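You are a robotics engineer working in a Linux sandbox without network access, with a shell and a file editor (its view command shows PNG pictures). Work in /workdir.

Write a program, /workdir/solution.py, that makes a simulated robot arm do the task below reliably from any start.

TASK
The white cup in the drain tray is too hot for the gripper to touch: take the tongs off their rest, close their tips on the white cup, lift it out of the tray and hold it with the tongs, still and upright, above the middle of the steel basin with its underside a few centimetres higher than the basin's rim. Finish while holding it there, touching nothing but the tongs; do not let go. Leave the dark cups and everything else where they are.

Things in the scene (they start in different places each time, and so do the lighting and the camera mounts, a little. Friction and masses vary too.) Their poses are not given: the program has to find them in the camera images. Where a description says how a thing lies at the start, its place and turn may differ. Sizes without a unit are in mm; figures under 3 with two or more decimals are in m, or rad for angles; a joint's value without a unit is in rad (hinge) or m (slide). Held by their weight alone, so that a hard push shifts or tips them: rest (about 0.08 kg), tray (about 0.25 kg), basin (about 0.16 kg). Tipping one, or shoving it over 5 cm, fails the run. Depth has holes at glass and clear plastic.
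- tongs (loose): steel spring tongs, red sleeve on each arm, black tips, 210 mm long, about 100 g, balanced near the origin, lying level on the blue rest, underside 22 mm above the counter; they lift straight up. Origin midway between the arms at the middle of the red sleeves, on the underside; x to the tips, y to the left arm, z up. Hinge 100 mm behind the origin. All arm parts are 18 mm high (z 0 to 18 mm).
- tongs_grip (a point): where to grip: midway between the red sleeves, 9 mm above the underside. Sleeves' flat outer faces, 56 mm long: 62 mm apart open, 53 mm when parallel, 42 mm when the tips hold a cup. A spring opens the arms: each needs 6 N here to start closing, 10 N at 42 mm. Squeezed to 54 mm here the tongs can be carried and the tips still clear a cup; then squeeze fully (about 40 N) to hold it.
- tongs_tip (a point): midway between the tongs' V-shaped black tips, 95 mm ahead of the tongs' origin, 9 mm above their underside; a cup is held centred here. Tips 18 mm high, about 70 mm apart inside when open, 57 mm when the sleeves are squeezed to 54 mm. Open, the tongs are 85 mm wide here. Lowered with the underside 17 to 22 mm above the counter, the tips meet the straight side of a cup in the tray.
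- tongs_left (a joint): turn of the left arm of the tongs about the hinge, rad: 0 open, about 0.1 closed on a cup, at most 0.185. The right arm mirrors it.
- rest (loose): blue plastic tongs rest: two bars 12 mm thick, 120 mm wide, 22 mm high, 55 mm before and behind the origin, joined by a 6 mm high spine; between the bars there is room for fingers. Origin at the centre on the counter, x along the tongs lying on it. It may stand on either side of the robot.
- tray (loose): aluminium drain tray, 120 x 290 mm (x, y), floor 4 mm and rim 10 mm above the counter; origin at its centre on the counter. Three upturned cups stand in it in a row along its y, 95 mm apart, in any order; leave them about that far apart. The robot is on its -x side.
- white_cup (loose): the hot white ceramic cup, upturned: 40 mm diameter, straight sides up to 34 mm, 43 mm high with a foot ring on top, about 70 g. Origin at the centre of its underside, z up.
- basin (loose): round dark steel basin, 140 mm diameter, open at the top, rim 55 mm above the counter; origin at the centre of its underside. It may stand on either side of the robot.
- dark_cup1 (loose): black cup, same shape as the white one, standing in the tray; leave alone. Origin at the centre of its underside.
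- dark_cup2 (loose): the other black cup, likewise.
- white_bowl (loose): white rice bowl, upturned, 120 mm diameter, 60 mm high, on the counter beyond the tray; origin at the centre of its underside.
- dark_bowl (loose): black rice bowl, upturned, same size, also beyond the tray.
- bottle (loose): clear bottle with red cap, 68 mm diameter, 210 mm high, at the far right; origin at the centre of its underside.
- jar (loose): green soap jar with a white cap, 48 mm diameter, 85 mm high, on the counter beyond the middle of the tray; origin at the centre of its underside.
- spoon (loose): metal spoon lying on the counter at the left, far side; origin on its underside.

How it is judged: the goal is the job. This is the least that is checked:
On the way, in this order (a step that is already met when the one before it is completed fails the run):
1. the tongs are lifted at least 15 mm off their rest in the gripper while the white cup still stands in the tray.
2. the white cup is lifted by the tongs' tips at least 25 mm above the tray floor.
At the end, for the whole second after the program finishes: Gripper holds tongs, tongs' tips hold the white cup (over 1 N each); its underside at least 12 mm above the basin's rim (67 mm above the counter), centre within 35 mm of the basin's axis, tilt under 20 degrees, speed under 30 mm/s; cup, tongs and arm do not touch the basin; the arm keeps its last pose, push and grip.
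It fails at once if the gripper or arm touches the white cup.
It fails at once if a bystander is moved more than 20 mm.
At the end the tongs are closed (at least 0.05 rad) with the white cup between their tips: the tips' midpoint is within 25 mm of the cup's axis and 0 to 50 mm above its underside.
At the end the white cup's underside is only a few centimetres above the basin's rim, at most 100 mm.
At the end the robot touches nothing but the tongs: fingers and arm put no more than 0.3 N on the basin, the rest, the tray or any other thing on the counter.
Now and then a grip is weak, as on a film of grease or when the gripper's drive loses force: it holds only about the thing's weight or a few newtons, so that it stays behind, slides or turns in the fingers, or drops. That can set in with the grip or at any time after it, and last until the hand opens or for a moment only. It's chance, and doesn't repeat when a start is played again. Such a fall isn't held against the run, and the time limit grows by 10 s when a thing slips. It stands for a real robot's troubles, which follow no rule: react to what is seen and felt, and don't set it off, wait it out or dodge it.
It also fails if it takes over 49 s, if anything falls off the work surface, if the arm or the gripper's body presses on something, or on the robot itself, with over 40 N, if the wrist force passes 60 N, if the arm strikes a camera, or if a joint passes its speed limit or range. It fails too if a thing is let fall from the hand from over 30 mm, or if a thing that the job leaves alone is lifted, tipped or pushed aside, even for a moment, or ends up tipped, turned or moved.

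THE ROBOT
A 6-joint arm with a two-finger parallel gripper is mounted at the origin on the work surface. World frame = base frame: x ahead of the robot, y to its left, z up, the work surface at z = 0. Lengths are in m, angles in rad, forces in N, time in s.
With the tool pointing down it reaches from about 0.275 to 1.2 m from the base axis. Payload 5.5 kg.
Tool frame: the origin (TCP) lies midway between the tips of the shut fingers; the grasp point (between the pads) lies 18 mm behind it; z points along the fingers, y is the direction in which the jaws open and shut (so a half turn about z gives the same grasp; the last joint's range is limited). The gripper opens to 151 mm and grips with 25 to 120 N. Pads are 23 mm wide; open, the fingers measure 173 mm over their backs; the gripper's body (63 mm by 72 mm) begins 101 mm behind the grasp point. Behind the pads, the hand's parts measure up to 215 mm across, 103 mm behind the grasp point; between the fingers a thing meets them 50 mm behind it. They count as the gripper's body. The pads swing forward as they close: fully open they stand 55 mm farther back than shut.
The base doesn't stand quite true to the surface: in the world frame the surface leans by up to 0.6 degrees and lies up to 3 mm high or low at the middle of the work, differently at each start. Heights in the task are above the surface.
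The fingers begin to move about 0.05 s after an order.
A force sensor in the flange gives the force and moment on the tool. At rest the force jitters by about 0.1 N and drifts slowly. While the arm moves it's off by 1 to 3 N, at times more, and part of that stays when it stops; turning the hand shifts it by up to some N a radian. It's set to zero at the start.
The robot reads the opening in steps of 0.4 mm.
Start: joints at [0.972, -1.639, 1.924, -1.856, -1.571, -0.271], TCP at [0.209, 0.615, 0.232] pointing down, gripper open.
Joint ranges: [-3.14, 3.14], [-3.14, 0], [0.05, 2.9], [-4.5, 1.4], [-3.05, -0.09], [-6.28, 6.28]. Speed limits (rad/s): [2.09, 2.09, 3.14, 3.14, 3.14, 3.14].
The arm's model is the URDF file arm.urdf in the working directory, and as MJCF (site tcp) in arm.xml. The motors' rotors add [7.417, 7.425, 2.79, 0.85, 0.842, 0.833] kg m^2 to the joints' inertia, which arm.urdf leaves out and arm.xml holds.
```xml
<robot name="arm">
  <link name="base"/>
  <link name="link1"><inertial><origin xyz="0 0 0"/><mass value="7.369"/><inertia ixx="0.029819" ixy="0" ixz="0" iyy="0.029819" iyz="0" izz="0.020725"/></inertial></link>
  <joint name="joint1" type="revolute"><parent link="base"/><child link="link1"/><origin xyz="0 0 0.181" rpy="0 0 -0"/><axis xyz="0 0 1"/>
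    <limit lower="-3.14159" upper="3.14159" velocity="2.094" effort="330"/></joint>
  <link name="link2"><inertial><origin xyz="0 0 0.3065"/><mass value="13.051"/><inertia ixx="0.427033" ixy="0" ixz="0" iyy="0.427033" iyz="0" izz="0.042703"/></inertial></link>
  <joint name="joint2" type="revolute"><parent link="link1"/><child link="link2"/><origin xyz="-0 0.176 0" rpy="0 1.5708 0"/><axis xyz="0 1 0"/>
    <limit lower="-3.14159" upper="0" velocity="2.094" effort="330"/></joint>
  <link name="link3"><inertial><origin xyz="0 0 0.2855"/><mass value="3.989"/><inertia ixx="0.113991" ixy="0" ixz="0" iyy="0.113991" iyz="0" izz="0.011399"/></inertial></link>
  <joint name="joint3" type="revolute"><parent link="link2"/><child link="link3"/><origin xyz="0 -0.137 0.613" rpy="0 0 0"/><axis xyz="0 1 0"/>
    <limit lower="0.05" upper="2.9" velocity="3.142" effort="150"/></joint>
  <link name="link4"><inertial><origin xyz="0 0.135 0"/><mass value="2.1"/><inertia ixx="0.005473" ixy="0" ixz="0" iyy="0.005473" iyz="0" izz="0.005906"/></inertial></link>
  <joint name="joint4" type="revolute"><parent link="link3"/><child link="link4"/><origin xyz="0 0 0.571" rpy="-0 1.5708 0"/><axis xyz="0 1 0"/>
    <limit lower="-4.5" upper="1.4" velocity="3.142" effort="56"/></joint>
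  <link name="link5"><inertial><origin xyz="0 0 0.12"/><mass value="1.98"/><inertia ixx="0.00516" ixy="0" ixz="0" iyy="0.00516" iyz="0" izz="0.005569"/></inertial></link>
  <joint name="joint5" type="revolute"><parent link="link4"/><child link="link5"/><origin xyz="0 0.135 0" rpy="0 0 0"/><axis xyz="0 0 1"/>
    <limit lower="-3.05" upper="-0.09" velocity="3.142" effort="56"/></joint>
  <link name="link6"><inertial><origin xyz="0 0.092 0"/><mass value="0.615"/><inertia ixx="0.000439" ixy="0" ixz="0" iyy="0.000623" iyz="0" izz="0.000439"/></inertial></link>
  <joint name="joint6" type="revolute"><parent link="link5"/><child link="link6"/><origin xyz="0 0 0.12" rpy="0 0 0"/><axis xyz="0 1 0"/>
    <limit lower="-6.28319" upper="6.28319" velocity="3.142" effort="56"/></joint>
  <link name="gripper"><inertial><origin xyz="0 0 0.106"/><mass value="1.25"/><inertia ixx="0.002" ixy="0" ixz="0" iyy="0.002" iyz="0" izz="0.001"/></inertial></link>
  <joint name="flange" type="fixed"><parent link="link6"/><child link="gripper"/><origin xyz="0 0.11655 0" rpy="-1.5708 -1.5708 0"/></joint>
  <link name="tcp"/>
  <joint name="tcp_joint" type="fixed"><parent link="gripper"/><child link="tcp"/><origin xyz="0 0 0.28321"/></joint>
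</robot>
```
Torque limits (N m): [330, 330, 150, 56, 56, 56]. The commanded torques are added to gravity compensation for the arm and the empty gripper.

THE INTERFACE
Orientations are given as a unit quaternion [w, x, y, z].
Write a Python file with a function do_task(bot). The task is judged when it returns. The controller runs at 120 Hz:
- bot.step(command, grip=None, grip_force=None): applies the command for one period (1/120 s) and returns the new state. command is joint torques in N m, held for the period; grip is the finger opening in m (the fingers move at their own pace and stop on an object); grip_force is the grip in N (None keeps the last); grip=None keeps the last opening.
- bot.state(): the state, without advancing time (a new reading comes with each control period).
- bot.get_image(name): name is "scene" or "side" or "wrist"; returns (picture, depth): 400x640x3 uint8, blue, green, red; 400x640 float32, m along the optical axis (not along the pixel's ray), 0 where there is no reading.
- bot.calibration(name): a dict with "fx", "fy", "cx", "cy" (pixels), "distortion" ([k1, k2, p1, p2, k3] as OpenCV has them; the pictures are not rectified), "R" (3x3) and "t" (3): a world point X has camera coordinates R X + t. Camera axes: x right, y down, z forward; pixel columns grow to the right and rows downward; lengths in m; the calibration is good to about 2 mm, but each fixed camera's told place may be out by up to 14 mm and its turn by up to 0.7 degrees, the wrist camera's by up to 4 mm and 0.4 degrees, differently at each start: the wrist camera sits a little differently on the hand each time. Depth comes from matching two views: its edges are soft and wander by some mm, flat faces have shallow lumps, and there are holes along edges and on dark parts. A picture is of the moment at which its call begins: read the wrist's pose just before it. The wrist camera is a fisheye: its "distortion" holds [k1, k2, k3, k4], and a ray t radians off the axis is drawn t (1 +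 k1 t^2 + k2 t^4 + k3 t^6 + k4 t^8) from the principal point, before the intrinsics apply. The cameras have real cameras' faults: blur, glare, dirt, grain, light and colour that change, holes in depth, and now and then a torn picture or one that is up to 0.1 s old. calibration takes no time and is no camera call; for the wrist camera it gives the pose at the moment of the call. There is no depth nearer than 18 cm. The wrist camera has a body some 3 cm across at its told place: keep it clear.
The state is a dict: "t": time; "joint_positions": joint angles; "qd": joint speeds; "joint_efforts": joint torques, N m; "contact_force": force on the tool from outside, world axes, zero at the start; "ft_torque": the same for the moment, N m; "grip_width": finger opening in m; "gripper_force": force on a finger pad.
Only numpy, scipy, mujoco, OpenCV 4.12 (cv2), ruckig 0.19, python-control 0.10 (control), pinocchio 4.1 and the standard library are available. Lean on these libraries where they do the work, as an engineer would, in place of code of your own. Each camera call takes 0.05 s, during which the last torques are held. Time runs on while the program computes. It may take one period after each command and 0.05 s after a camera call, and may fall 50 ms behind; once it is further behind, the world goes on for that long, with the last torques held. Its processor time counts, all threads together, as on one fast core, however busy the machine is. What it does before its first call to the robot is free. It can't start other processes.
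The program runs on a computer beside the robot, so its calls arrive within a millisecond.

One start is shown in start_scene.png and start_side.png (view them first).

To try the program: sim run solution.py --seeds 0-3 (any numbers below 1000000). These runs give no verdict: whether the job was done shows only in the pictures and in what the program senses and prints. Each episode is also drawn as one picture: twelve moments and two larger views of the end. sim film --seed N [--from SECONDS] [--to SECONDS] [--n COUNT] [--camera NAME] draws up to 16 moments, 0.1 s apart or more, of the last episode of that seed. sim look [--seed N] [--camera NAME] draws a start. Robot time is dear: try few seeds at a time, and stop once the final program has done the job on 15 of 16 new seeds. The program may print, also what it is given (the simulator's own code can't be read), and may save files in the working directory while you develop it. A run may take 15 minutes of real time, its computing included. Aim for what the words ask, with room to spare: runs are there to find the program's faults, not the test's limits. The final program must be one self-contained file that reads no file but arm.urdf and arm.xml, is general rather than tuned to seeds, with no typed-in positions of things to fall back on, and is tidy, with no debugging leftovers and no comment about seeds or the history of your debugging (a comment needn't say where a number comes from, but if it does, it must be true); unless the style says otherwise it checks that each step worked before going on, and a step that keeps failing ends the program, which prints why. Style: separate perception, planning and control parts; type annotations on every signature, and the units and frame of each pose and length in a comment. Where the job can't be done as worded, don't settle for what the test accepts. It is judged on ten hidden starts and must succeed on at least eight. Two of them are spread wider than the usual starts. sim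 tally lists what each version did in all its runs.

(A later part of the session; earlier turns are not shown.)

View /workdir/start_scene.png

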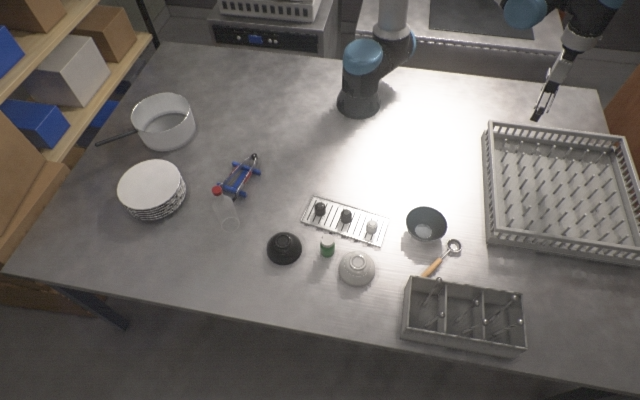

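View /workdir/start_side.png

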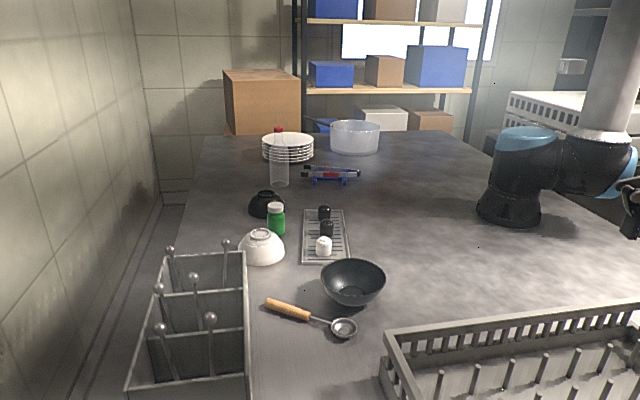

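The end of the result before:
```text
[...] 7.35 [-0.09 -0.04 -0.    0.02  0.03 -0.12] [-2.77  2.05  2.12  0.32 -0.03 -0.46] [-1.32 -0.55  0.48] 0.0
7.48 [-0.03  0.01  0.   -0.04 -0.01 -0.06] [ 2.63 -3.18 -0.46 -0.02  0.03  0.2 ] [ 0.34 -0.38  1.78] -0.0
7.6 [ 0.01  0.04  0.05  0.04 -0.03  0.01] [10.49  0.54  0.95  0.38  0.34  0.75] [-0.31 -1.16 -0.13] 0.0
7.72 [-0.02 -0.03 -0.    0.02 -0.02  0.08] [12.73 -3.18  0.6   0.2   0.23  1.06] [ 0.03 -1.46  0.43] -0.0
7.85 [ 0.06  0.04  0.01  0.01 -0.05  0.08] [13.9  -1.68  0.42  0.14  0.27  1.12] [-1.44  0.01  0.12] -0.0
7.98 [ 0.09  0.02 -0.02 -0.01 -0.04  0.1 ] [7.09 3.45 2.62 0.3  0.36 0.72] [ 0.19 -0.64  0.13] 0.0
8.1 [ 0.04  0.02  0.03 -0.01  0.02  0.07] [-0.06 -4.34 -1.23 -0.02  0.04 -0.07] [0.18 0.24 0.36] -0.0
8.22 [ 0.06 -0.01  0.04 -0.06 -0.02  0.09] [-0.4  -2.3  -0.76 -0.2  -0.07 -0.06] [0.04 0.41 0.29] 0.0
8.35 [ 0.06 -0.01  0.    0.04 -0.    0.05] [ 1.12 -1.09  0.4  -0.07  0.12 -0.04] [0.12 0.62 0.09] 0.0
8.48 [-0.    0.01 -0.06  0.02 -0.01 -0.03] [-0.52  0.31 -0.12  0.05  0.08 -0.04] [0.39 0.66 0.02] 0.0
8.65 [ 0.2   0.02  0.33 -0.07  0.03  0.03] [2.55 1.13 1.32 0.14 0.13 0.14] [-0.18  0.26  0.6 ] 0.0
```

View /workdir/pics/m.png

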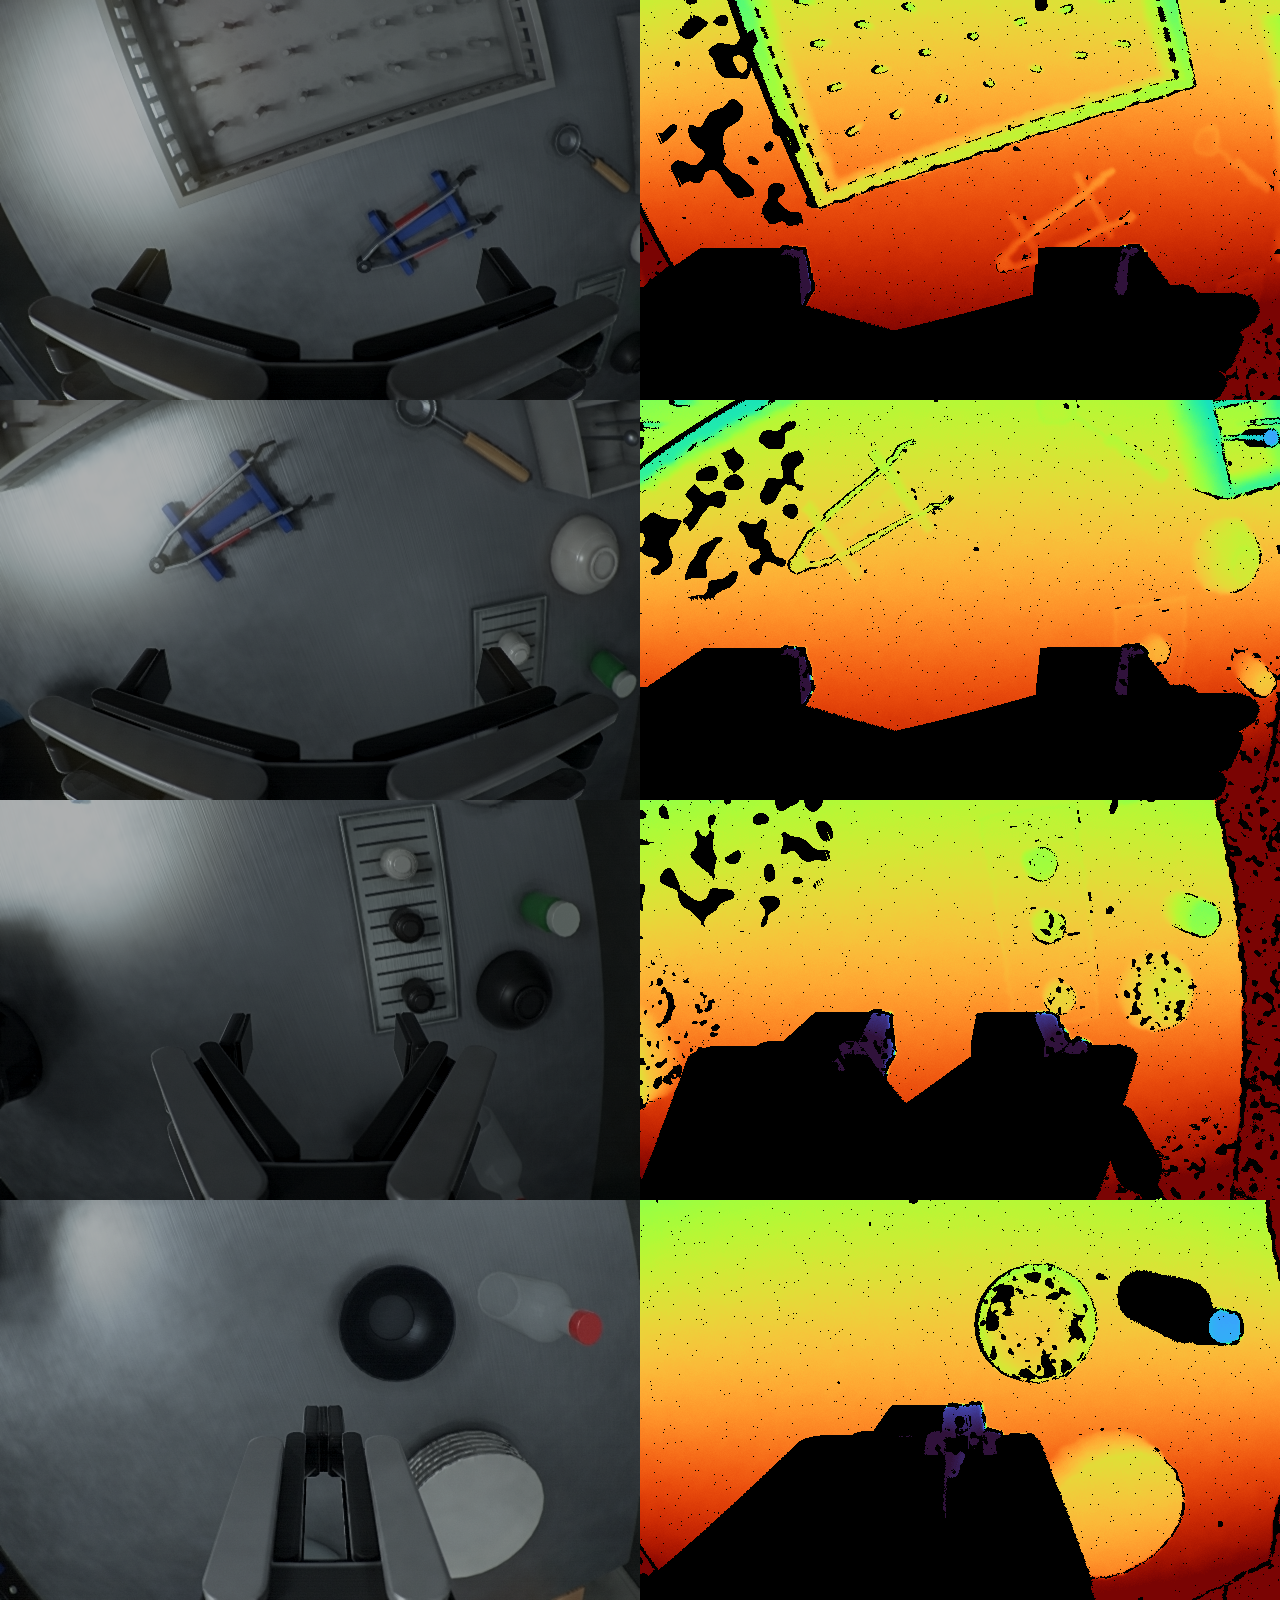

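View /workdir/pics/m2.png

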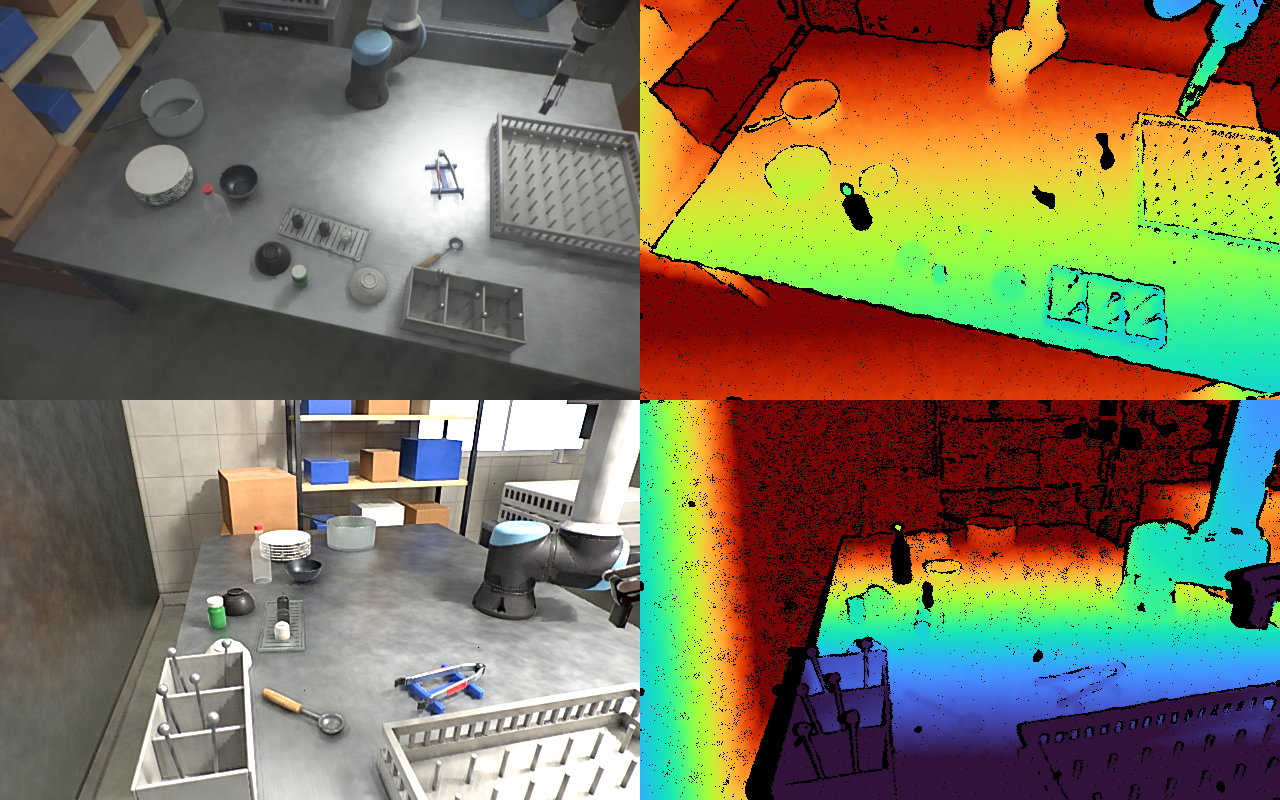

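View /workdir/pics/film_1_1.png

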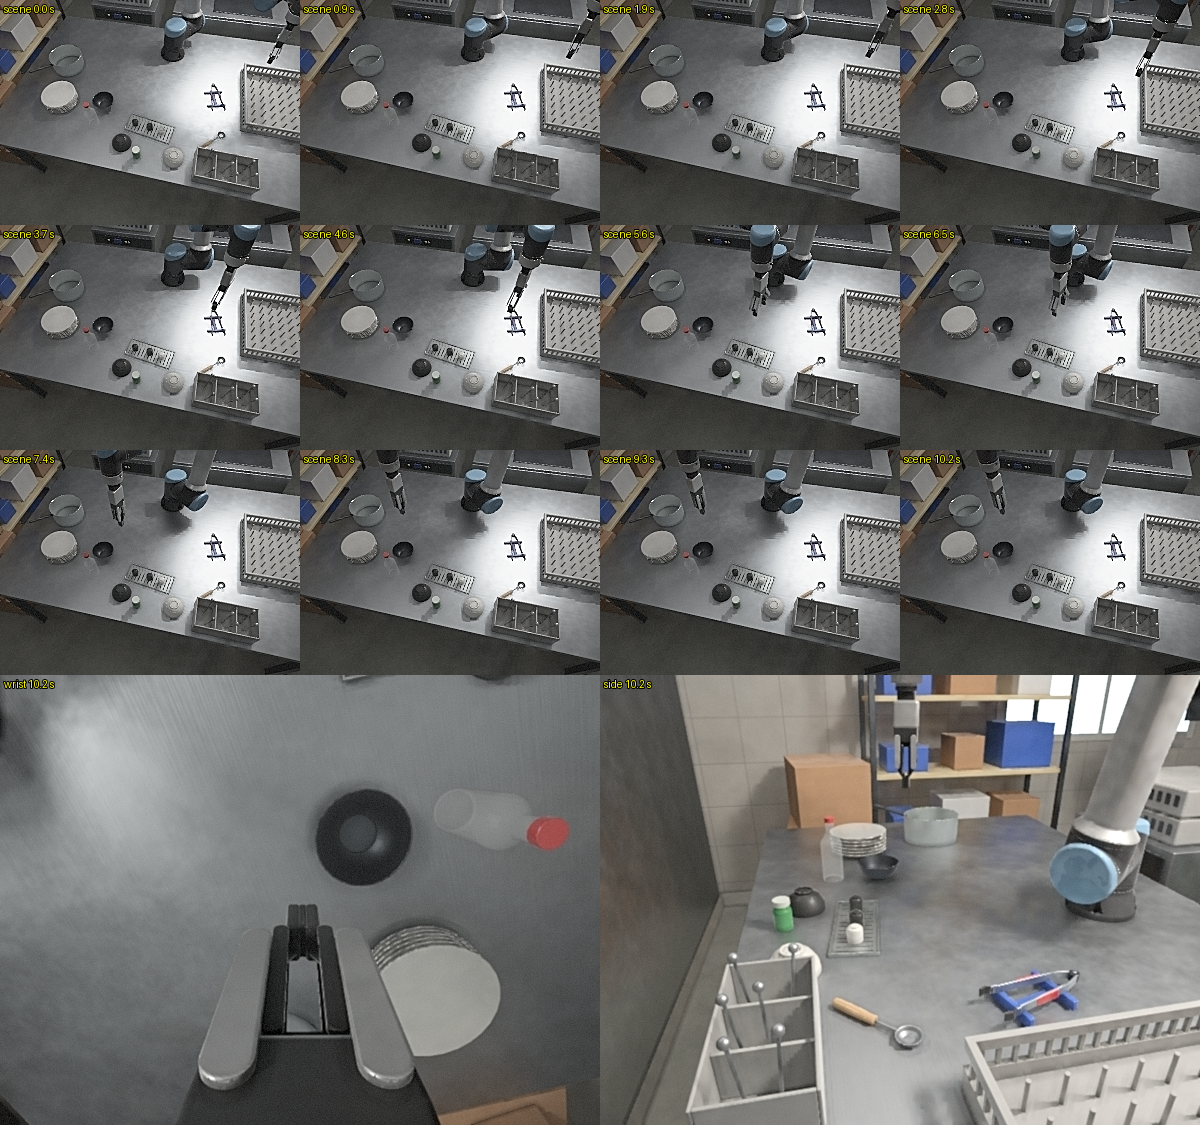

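```bash
cd /workdir; cat > dev/ex2.py <<'EOF'
import numpy as np, pickle, os
def do_task(bot):
    shots=[]
    for n in ('scene','scene','scene','side','wrist'):
        s=bot.state(); c=bot.calibration(n); im,de=bot.get_image(n); shots.append((n,s,c,im,de)); bot.step(np.zeros(6))
    k=len([f for f in os.listdir('data') if f.startswith('st_')])
    name='data/st_%d.pkl'%int(abs(shots[0][2]['t'][0])*1e7)
    pickle.dump(shots,open(name,'wb')); print(name, c['t'],c['fx'],shots[0][2]['t'],s['joint_positions'])
EOF
sim run dev/ex2.py --seeds 2-13 | grep -v -e peaks -e printed -e drawn
```

```text
seed 2: ran (1.59 s)
    data/st_1549754.pkl [0.00548643 0.53241365 0.69747603] 419.3 [ 0.15497543 -0.44730652  1.68691456] [ 0.97199827 -1.63831898  1.92515318 -1.8559931  -1.57079031 -0.27100296]
seed 3: ran (1.59 s)
    data/st_1999181.pkl [0.00548955 0.53241599 0.69747219] 419.3 [ 0.19991811 -0.44488224  1.69438121] [ 0.97199637 -1.63831642  1.92514939 -1.85600263 -1.57079213 -0.27100012]
seed 4: ran (1.59 s)
    data/st_1781781.pkl [0.00548992 0.53241498 0.69747456] 419.3 [ 0.17817816 -0.38114942  1.73951372] [ 0.97200588 -1.63832675  1.92514606 -1.85599564 -1.57078891 -0.27100021]
seed 5: ran (1.59 s)
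    data/st_2023462.pkl [0.00549172 0.53241484 0.69747346] 419.3 [ 0.20234622 -0.4363387   1.72528936] [ 0.97200398 -1.63831726  1.92515184 -1.85600035 -1.57078678 -0.27099305]
seed 6: ran (1.59 s)
    data/st_1821476.pkl [0.00549004 0.53241439 0.69747331] 419.3 [ 0.18214769 -0.43508193  1.73121816] [ 0.97199895 -1.63832504  1.92515067 -1.8560022  -1.57078767 -0.27099714]
seed 7: ran (1.59 s)
    data/st_1525057.pkl [0.00548538 0.53241637 0.69747743] 419.3 [ 0.1525058  -0.45267525  1.67556984] [ 0.97199933 -1.63831248  1.92514798 -1.85599858 -1.5707888  -0.27099841]
seed 8: ran (1.59 s)
    data/st_2057179.pkl [0.00548796 0.53240913 0.69747689] 419.3 [ 0.20571791 -0.43899804  1.71459454] [ 0.97200339 -1.6383281   1.92514867 -1.85598501 -1.57079327 -0.27099376]
seed 9: ran (1.59 s)
    data/st_1315588.pkl [0.0054871  0.53241568 0.69747446] 419.3 [ 0.13155881 -0.43555127  1.70058734] [ 0.97199913 -1.63832742  1.92515082 -1.85599294 -1.57078941 -0.27100271]
seed 10: ran (1.59 s)
    data/st_1909407.pkl [0.00549364 0.53241656 0.6974719 ] 419.3 [ 0.19094076 -0.45291369  1.7097712 ] [ 0.97200318 -1.63832684  1.92515091 -1.85599516 -1.57079128 -0.27099422]
seed 11: ran (1.59 s)
    data/st_1602475.pkl [0.00548405 0.53240992 0.69747945] 419.3 [ 0.16024755 -0.46263612  1.69718587] [ 0.97199909 -1.63833004  1.92515135 -1.85599453 -1.57078874 -0.27100429]
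seed 12: ran (1.59 s)
    data/st_1594358.pkl [0.00549181 0.53241146 0.697472  ] 419.3 [ 0.15943587 -0.45944414  1.7042293 ] [ 0.97200046 -1.63832889  1.92515071 -1.85599914 -1.57078948 -0.27100544]
seed 13: ran (1.59 s)
    data/st_1412510.pkl [0.00548811 0.53241664 0.69747522] 419.3 [ 0.14125104 -0.44496393  1.68210425] [ 0.97199627 -1.63831825  1.92515057 -1.85599692 -1.57078405 -0.27099767]
12 run
```

```bash
cd /workdir; cat > dev/lib.py <<'EOF'
import numpy as np, cv2, pickle, glob
def K(c): return np.array([[c['fx'],0,c['cx']],[0,c['fy'],c['cy']],[0,0,1.]])
_r={}
def rays(c):
    key=(c['fx'],c['cx'])
    if key not in _r:
        uv=np.stack(np.meshgrid(np.arange(640.),np.arange(400.)),-1).reshape(-1,1,2)
        D=np.array(c['distortion'],float)
        x=(cv2.fisheye.undistortPoints(uv,K(c),D) if len(D)==4 else cv2.undistortPoints(uv,K(c),D)).reshape(400,640,2)
        _r[key]=np.dstack([x,np.ones((400,640))])
    return _r[key]
def cloud(c,de): return (rays(c)*de[...,None]-c['t'])@c['R']
def proj(c,X):
    P=(X.reshape(-1,3)@c['R'].T+c['t']).reshape(-1,1,3); D=np.array(c['distortion'],float); z=np.zeros(3)
    uv=cv2.fisheye.projectPoints(P,z,z,K(c),D)[0] if len(D)==4 else cv2.projectPoints(P,z,z,K(c),D)[0]
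    return uv.reshape(X.shape[:-1]+(2,))
def plane(P):
    A=np.c_[P[:,:2],np.ones(len(P))]; w=np.array([0,0,np.median(P[:,2])])
    for th in (.03,.015,.008,.005,.004):
        k=np.abs(P[:,2]-A@w)<th; w=np.linalg.lstsq(A[k],P[k,2],rcond=None)[0]
    return w
def cm(h,lo,hi,bad=None):
    x=cv2.applyColorMap(np.clip((np.nan_to_num(h)-lo)/(hi-lo)*255,0,255).astype(np.uint8),cv2.COLORMAP_TURBO)
    if bad is not None: x[bad]=0
    return x
EOF
cat > dev/v2.py <<'EOF'
from lib import *
rows=[];fing=[]
for f in sorted(glob.glob('data/st_*')):
    sh=pickle.load(open(f,'rb')); n,s,c,im,de=sh[0]
    ds=np.array([x[4] for x in sh[:3]]); de=ds.sum(0)/np.maximum((ds>0).sum(0),1)
    P=cloud(c,de); k=(de>0)&(P[...,0]>.2)&(P[...,0]<.9)&(abs(P[...,1])<.55)
    w=plane(P[k]); h=P[...,2]-P[...,:2]@w[:2]-w[2]; print(f,w, np.std(h[k&(abs(h)<.008)]), np.std((ds[0]-ds[1])[k&(ds[0]>0)&(ds[1]>0)]))
    rows.append(cv2.resize(np.hstack([im[100:320,180:520],cm(h,-.01,.07,de==0)[100:320,180:520]]),None,fx=1.3,fy=1.3))
    fing.append(sh[4][3][230:400])
cv2.imwrite('pics/m.png',np.vstack([np.hstack(rows[i:i+2]) for i in range(0,12,2)]))
cv2.imwrite('pics/m2.png',np.vstack([np.hstack(fing[i:i+2]) for i in range(0,12,2)]))
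EOF
python3 dev/v2.py
```

View /workdir/pics/m.png

View /workdir/pics/m2.png

```text
data/st_1315588.pkl [-0.00403933  0.00577373 -0.00289499] 0.0030381850723653755 0.0062623494
data/st_1412510.pkl [-1.60817928e-03 -8.48393390e-05  6.50544585e-04] 0.002891722848927625 0.005908804
data/st_1525057.pkl [-0.00184143  0.01223454  0.00203537] 0.0029526386959516176 0.0062138094
data/st_1549754.pkl [ 0.00038925  0.01686052 -0.00092253] 0.002940100479761526 0.0059142304
data/st_1594358.pkl [ 0.01295754 -0.00941089 -0.01510766] 0.002900426399211528 0.0060576038
data/st_1602475.pkl [-7.68088783e-05 -5.47213056e-03 -3.23330394e-04] 0.0030320824053644245 0.0065859677
data/st_1781781.pkl [-0.01115507 -0.00194479  0.02490183] 0.0030161899309500816 0.006362899
data/st_1821476.pkl [-0.00246935  0.00479135  0.00741561] 0.002977374905581505 0.0063507473
data/st_1909407.pkl [-0.00138221  0.01113009 -0.00401017] 0.00292719122263507 0.006347756
data/st_1999181.pkl [ 0.01494301  0.00033185 -0.01474959] 0.00298859912433747 0.006048044
data/st_2023462.pkl [-0.00334698  0.00438022  0.00631694] 0.002989235112419211 0.006397726
data/st_2057179.pkl [ 0.00522995 -0.00840604 -0.00844404] 0.0030022576344794 0.006203804
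```

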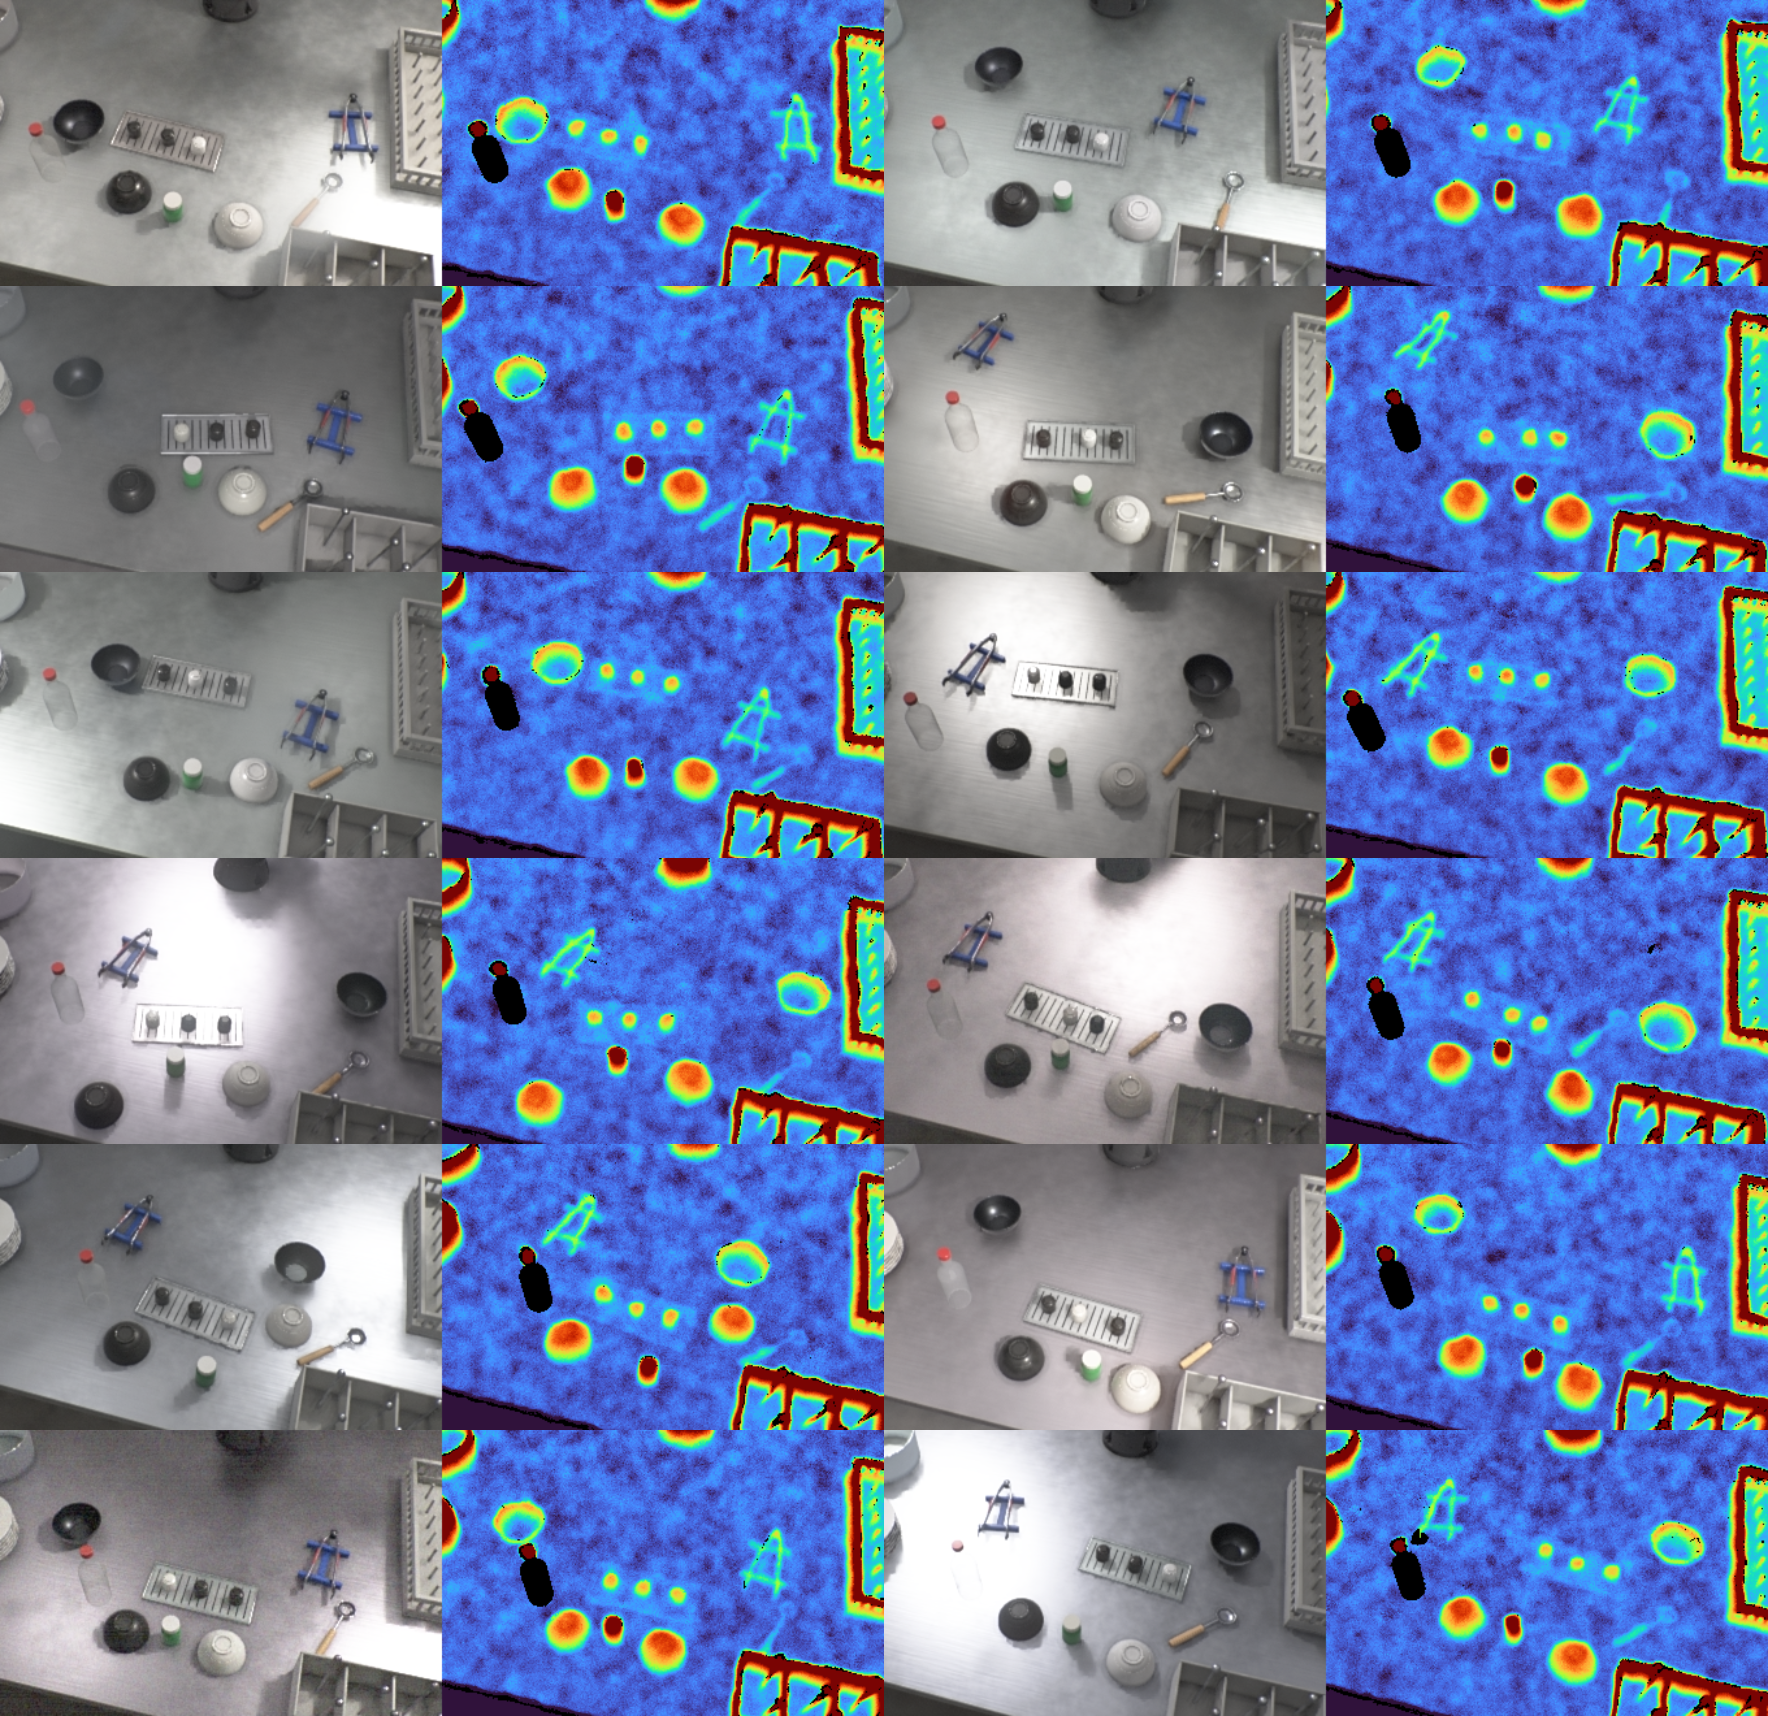

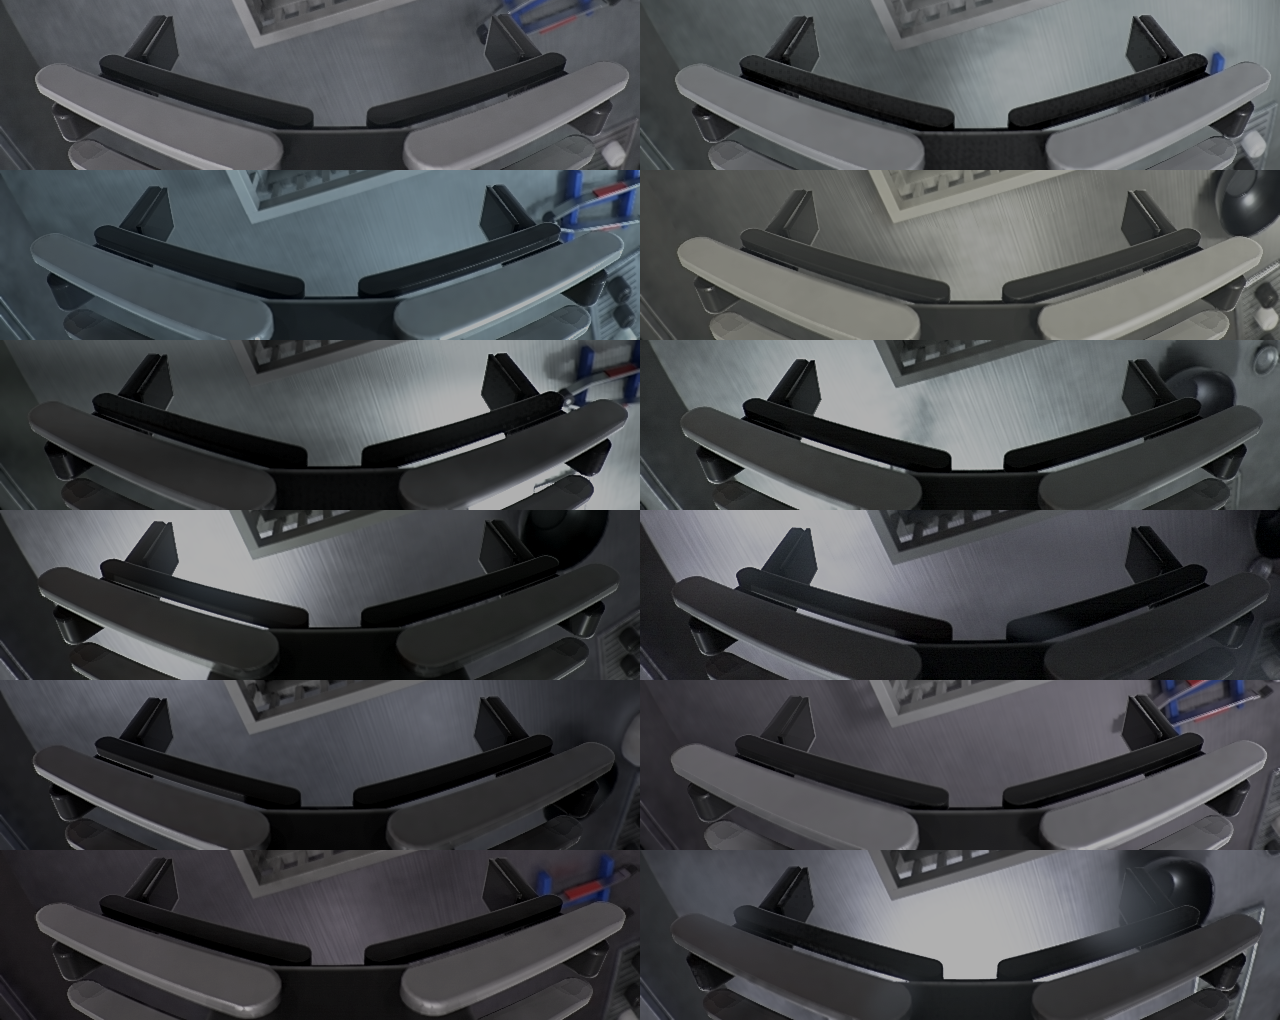

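```bash
cd /workdir; cat > dev/v3.py <<'EOF'
from lib import *
np.set_printoptions(precision=5,suppress=True,linewidth=200)
shots,log=pickle.load(open('data/ex1.pkl','rb'))
k=(log[:,0]>8.1)&(log[:,0]<8.5); L=log[k]
print('q2diff',np.std(np.diff(L[:,7:13],2,axis=0),0)/6**.5,'qd',L[:,13:19].std(0),'tau',L[:,19:25].std(0),'F',L[:,25:31].std(0))
k=(log[:,0]>6.6)&(log[:,0]<8.0); L=log[k]
fd=np.diff(L[:,7:13],axis=0)*120
for lag in (0,1,2): print(lag,np.std(L[1+lag:len(L)-2+lag,13:19]-fd[:-2],0))
print(np.unique(np.round(np.diff(log[:,0])*120,1),return_counts=True))
for n,s,c,im,de in shots:
    if n!='wrist': continue
    P=cloud(c,de); k=de>.3; w=plane(P[k]); cp=-c['R'].T@c['t']; h=P[...,2]-P[...,:2]@w[:2]-w[2]
    print(cp,w,w@[cp[0],cp[1],1],h[k&(abs(h)<.005)].std())
EOF
python3 dev/v3.py
cat > dev/coarse.py <<'EOF'
from lib import *
CELL=.004; X0,Y0=.15,-.75; NX,NY=225,375
def hmap(c,de,im):
    P=cloud(c,de); k=(de>0)&(P[...,0]>.25)&(P[...,0]<.9)&(abs(P[...,1])<.5)
    w=plane(P[k][::7]); h=P[...,2]-P[...,:2]@w[:2]-w[2]
    return P,h,w
def coarse(c,im,de):
    P,h,w=hmap(c,de,im)
    k=(de>0)&(h>-.02)&(P[...,0]>X0)&(P[...,0]<X0+NX*CELL)&(abs(P[...,1])<-Y0)
    idx=((P[k][:,0]-X0)/CELL).astype(int)*NY+((P[k][:,1]-Y0)/CELL).astype(int)
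    n=np.bincount(idx,minlength=NX*NY).reshape(NX,NY).astype(np.float32)
    def acc(v): return cv2.GaussianBlur(np.bincount(idx,v,NX*NY).reshape(NX,NY).astype(np.float32),(0,0),.8)/(cv2.GaussianBlur(n,(0,0),.8)+1e-6)
    H=acc(h[k]); C=np.dstack([acc(im[k][:,i].astype(float)) for i in range(3)])
    return H,C,cv2.GaussianBlur(n,(0,0),.8)>.02
if __name__=='__main__':
  rows=[]
  for f in sorted(glob.glob('data/st_*'))[:6]:
    sh=pickle.load(open(f,'rb')); n,s,c,im,de=sh[0]
    ds=np.array([x[4] for x in sh[:3]]); de=ds.sum(0)/np.maximum((ds>0).sum(0),1)
    H,C,ok=coarse(c,im,de)
    rows.append(cv2.resize(np.hstack([C.astype(np.uint8),cm(H,-.01,.07,~ok)]),None,fx=1.2,fy=1.2))
  cv2.imwrite('pics/m.png',np.vstack([np.hstack(rows[i:i+2]) for i in range(0,6,2)]))
EOF
python3 dev/coarse.py
```

View /workdir/pics/m.png

```text
q2diff [0. 0. 0. 0. 0. 0.] qd [0.0019  0.0025  0.00238 0.00197 0.00183 0.0015 ] tau [1.03411 2.00964 0.9302  0.1502  0.09633 0.0681 ] F [0.22348 0.19981 0.18402 0.03071 0.02608 0.0029 ]
0 [0.00494 0.00239 0.00281 0.00174 0.00172 0.00503]
1 [0.01427 0.00241 0.00273 0.00193 0.00185 0.01442]
2 [0.02384 0.00248 0.00302 0.00206 0.0022  0.024  ]
(array([1., 7.]), array([960,  14]))
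[0.23632 0.71221 0.45523] [ 0.0114   0.02789 -0.00641] 0.016147048509510042 0.002563715263150476
[0.32758 0.64719 0.57381] [-0.00131  0.02462 -0.00275] 0.01275490530644385 0.0028240216588859327
[0.52753 0.39725 0.52385] [-0.01054 -0.00043  0.00922] 0.003488123626202139 0.001305920440516335
[0.62757 0.09722 0.52379] [-0.01026 -0.00003  0.00946] 0.0030251312820026985 0.0015813132299045398
[ 0.52756 -0.25276  0.52382] [-0.01089 -0.00047  0.00938] 0.00375161654038029 0.00118221733609315
```

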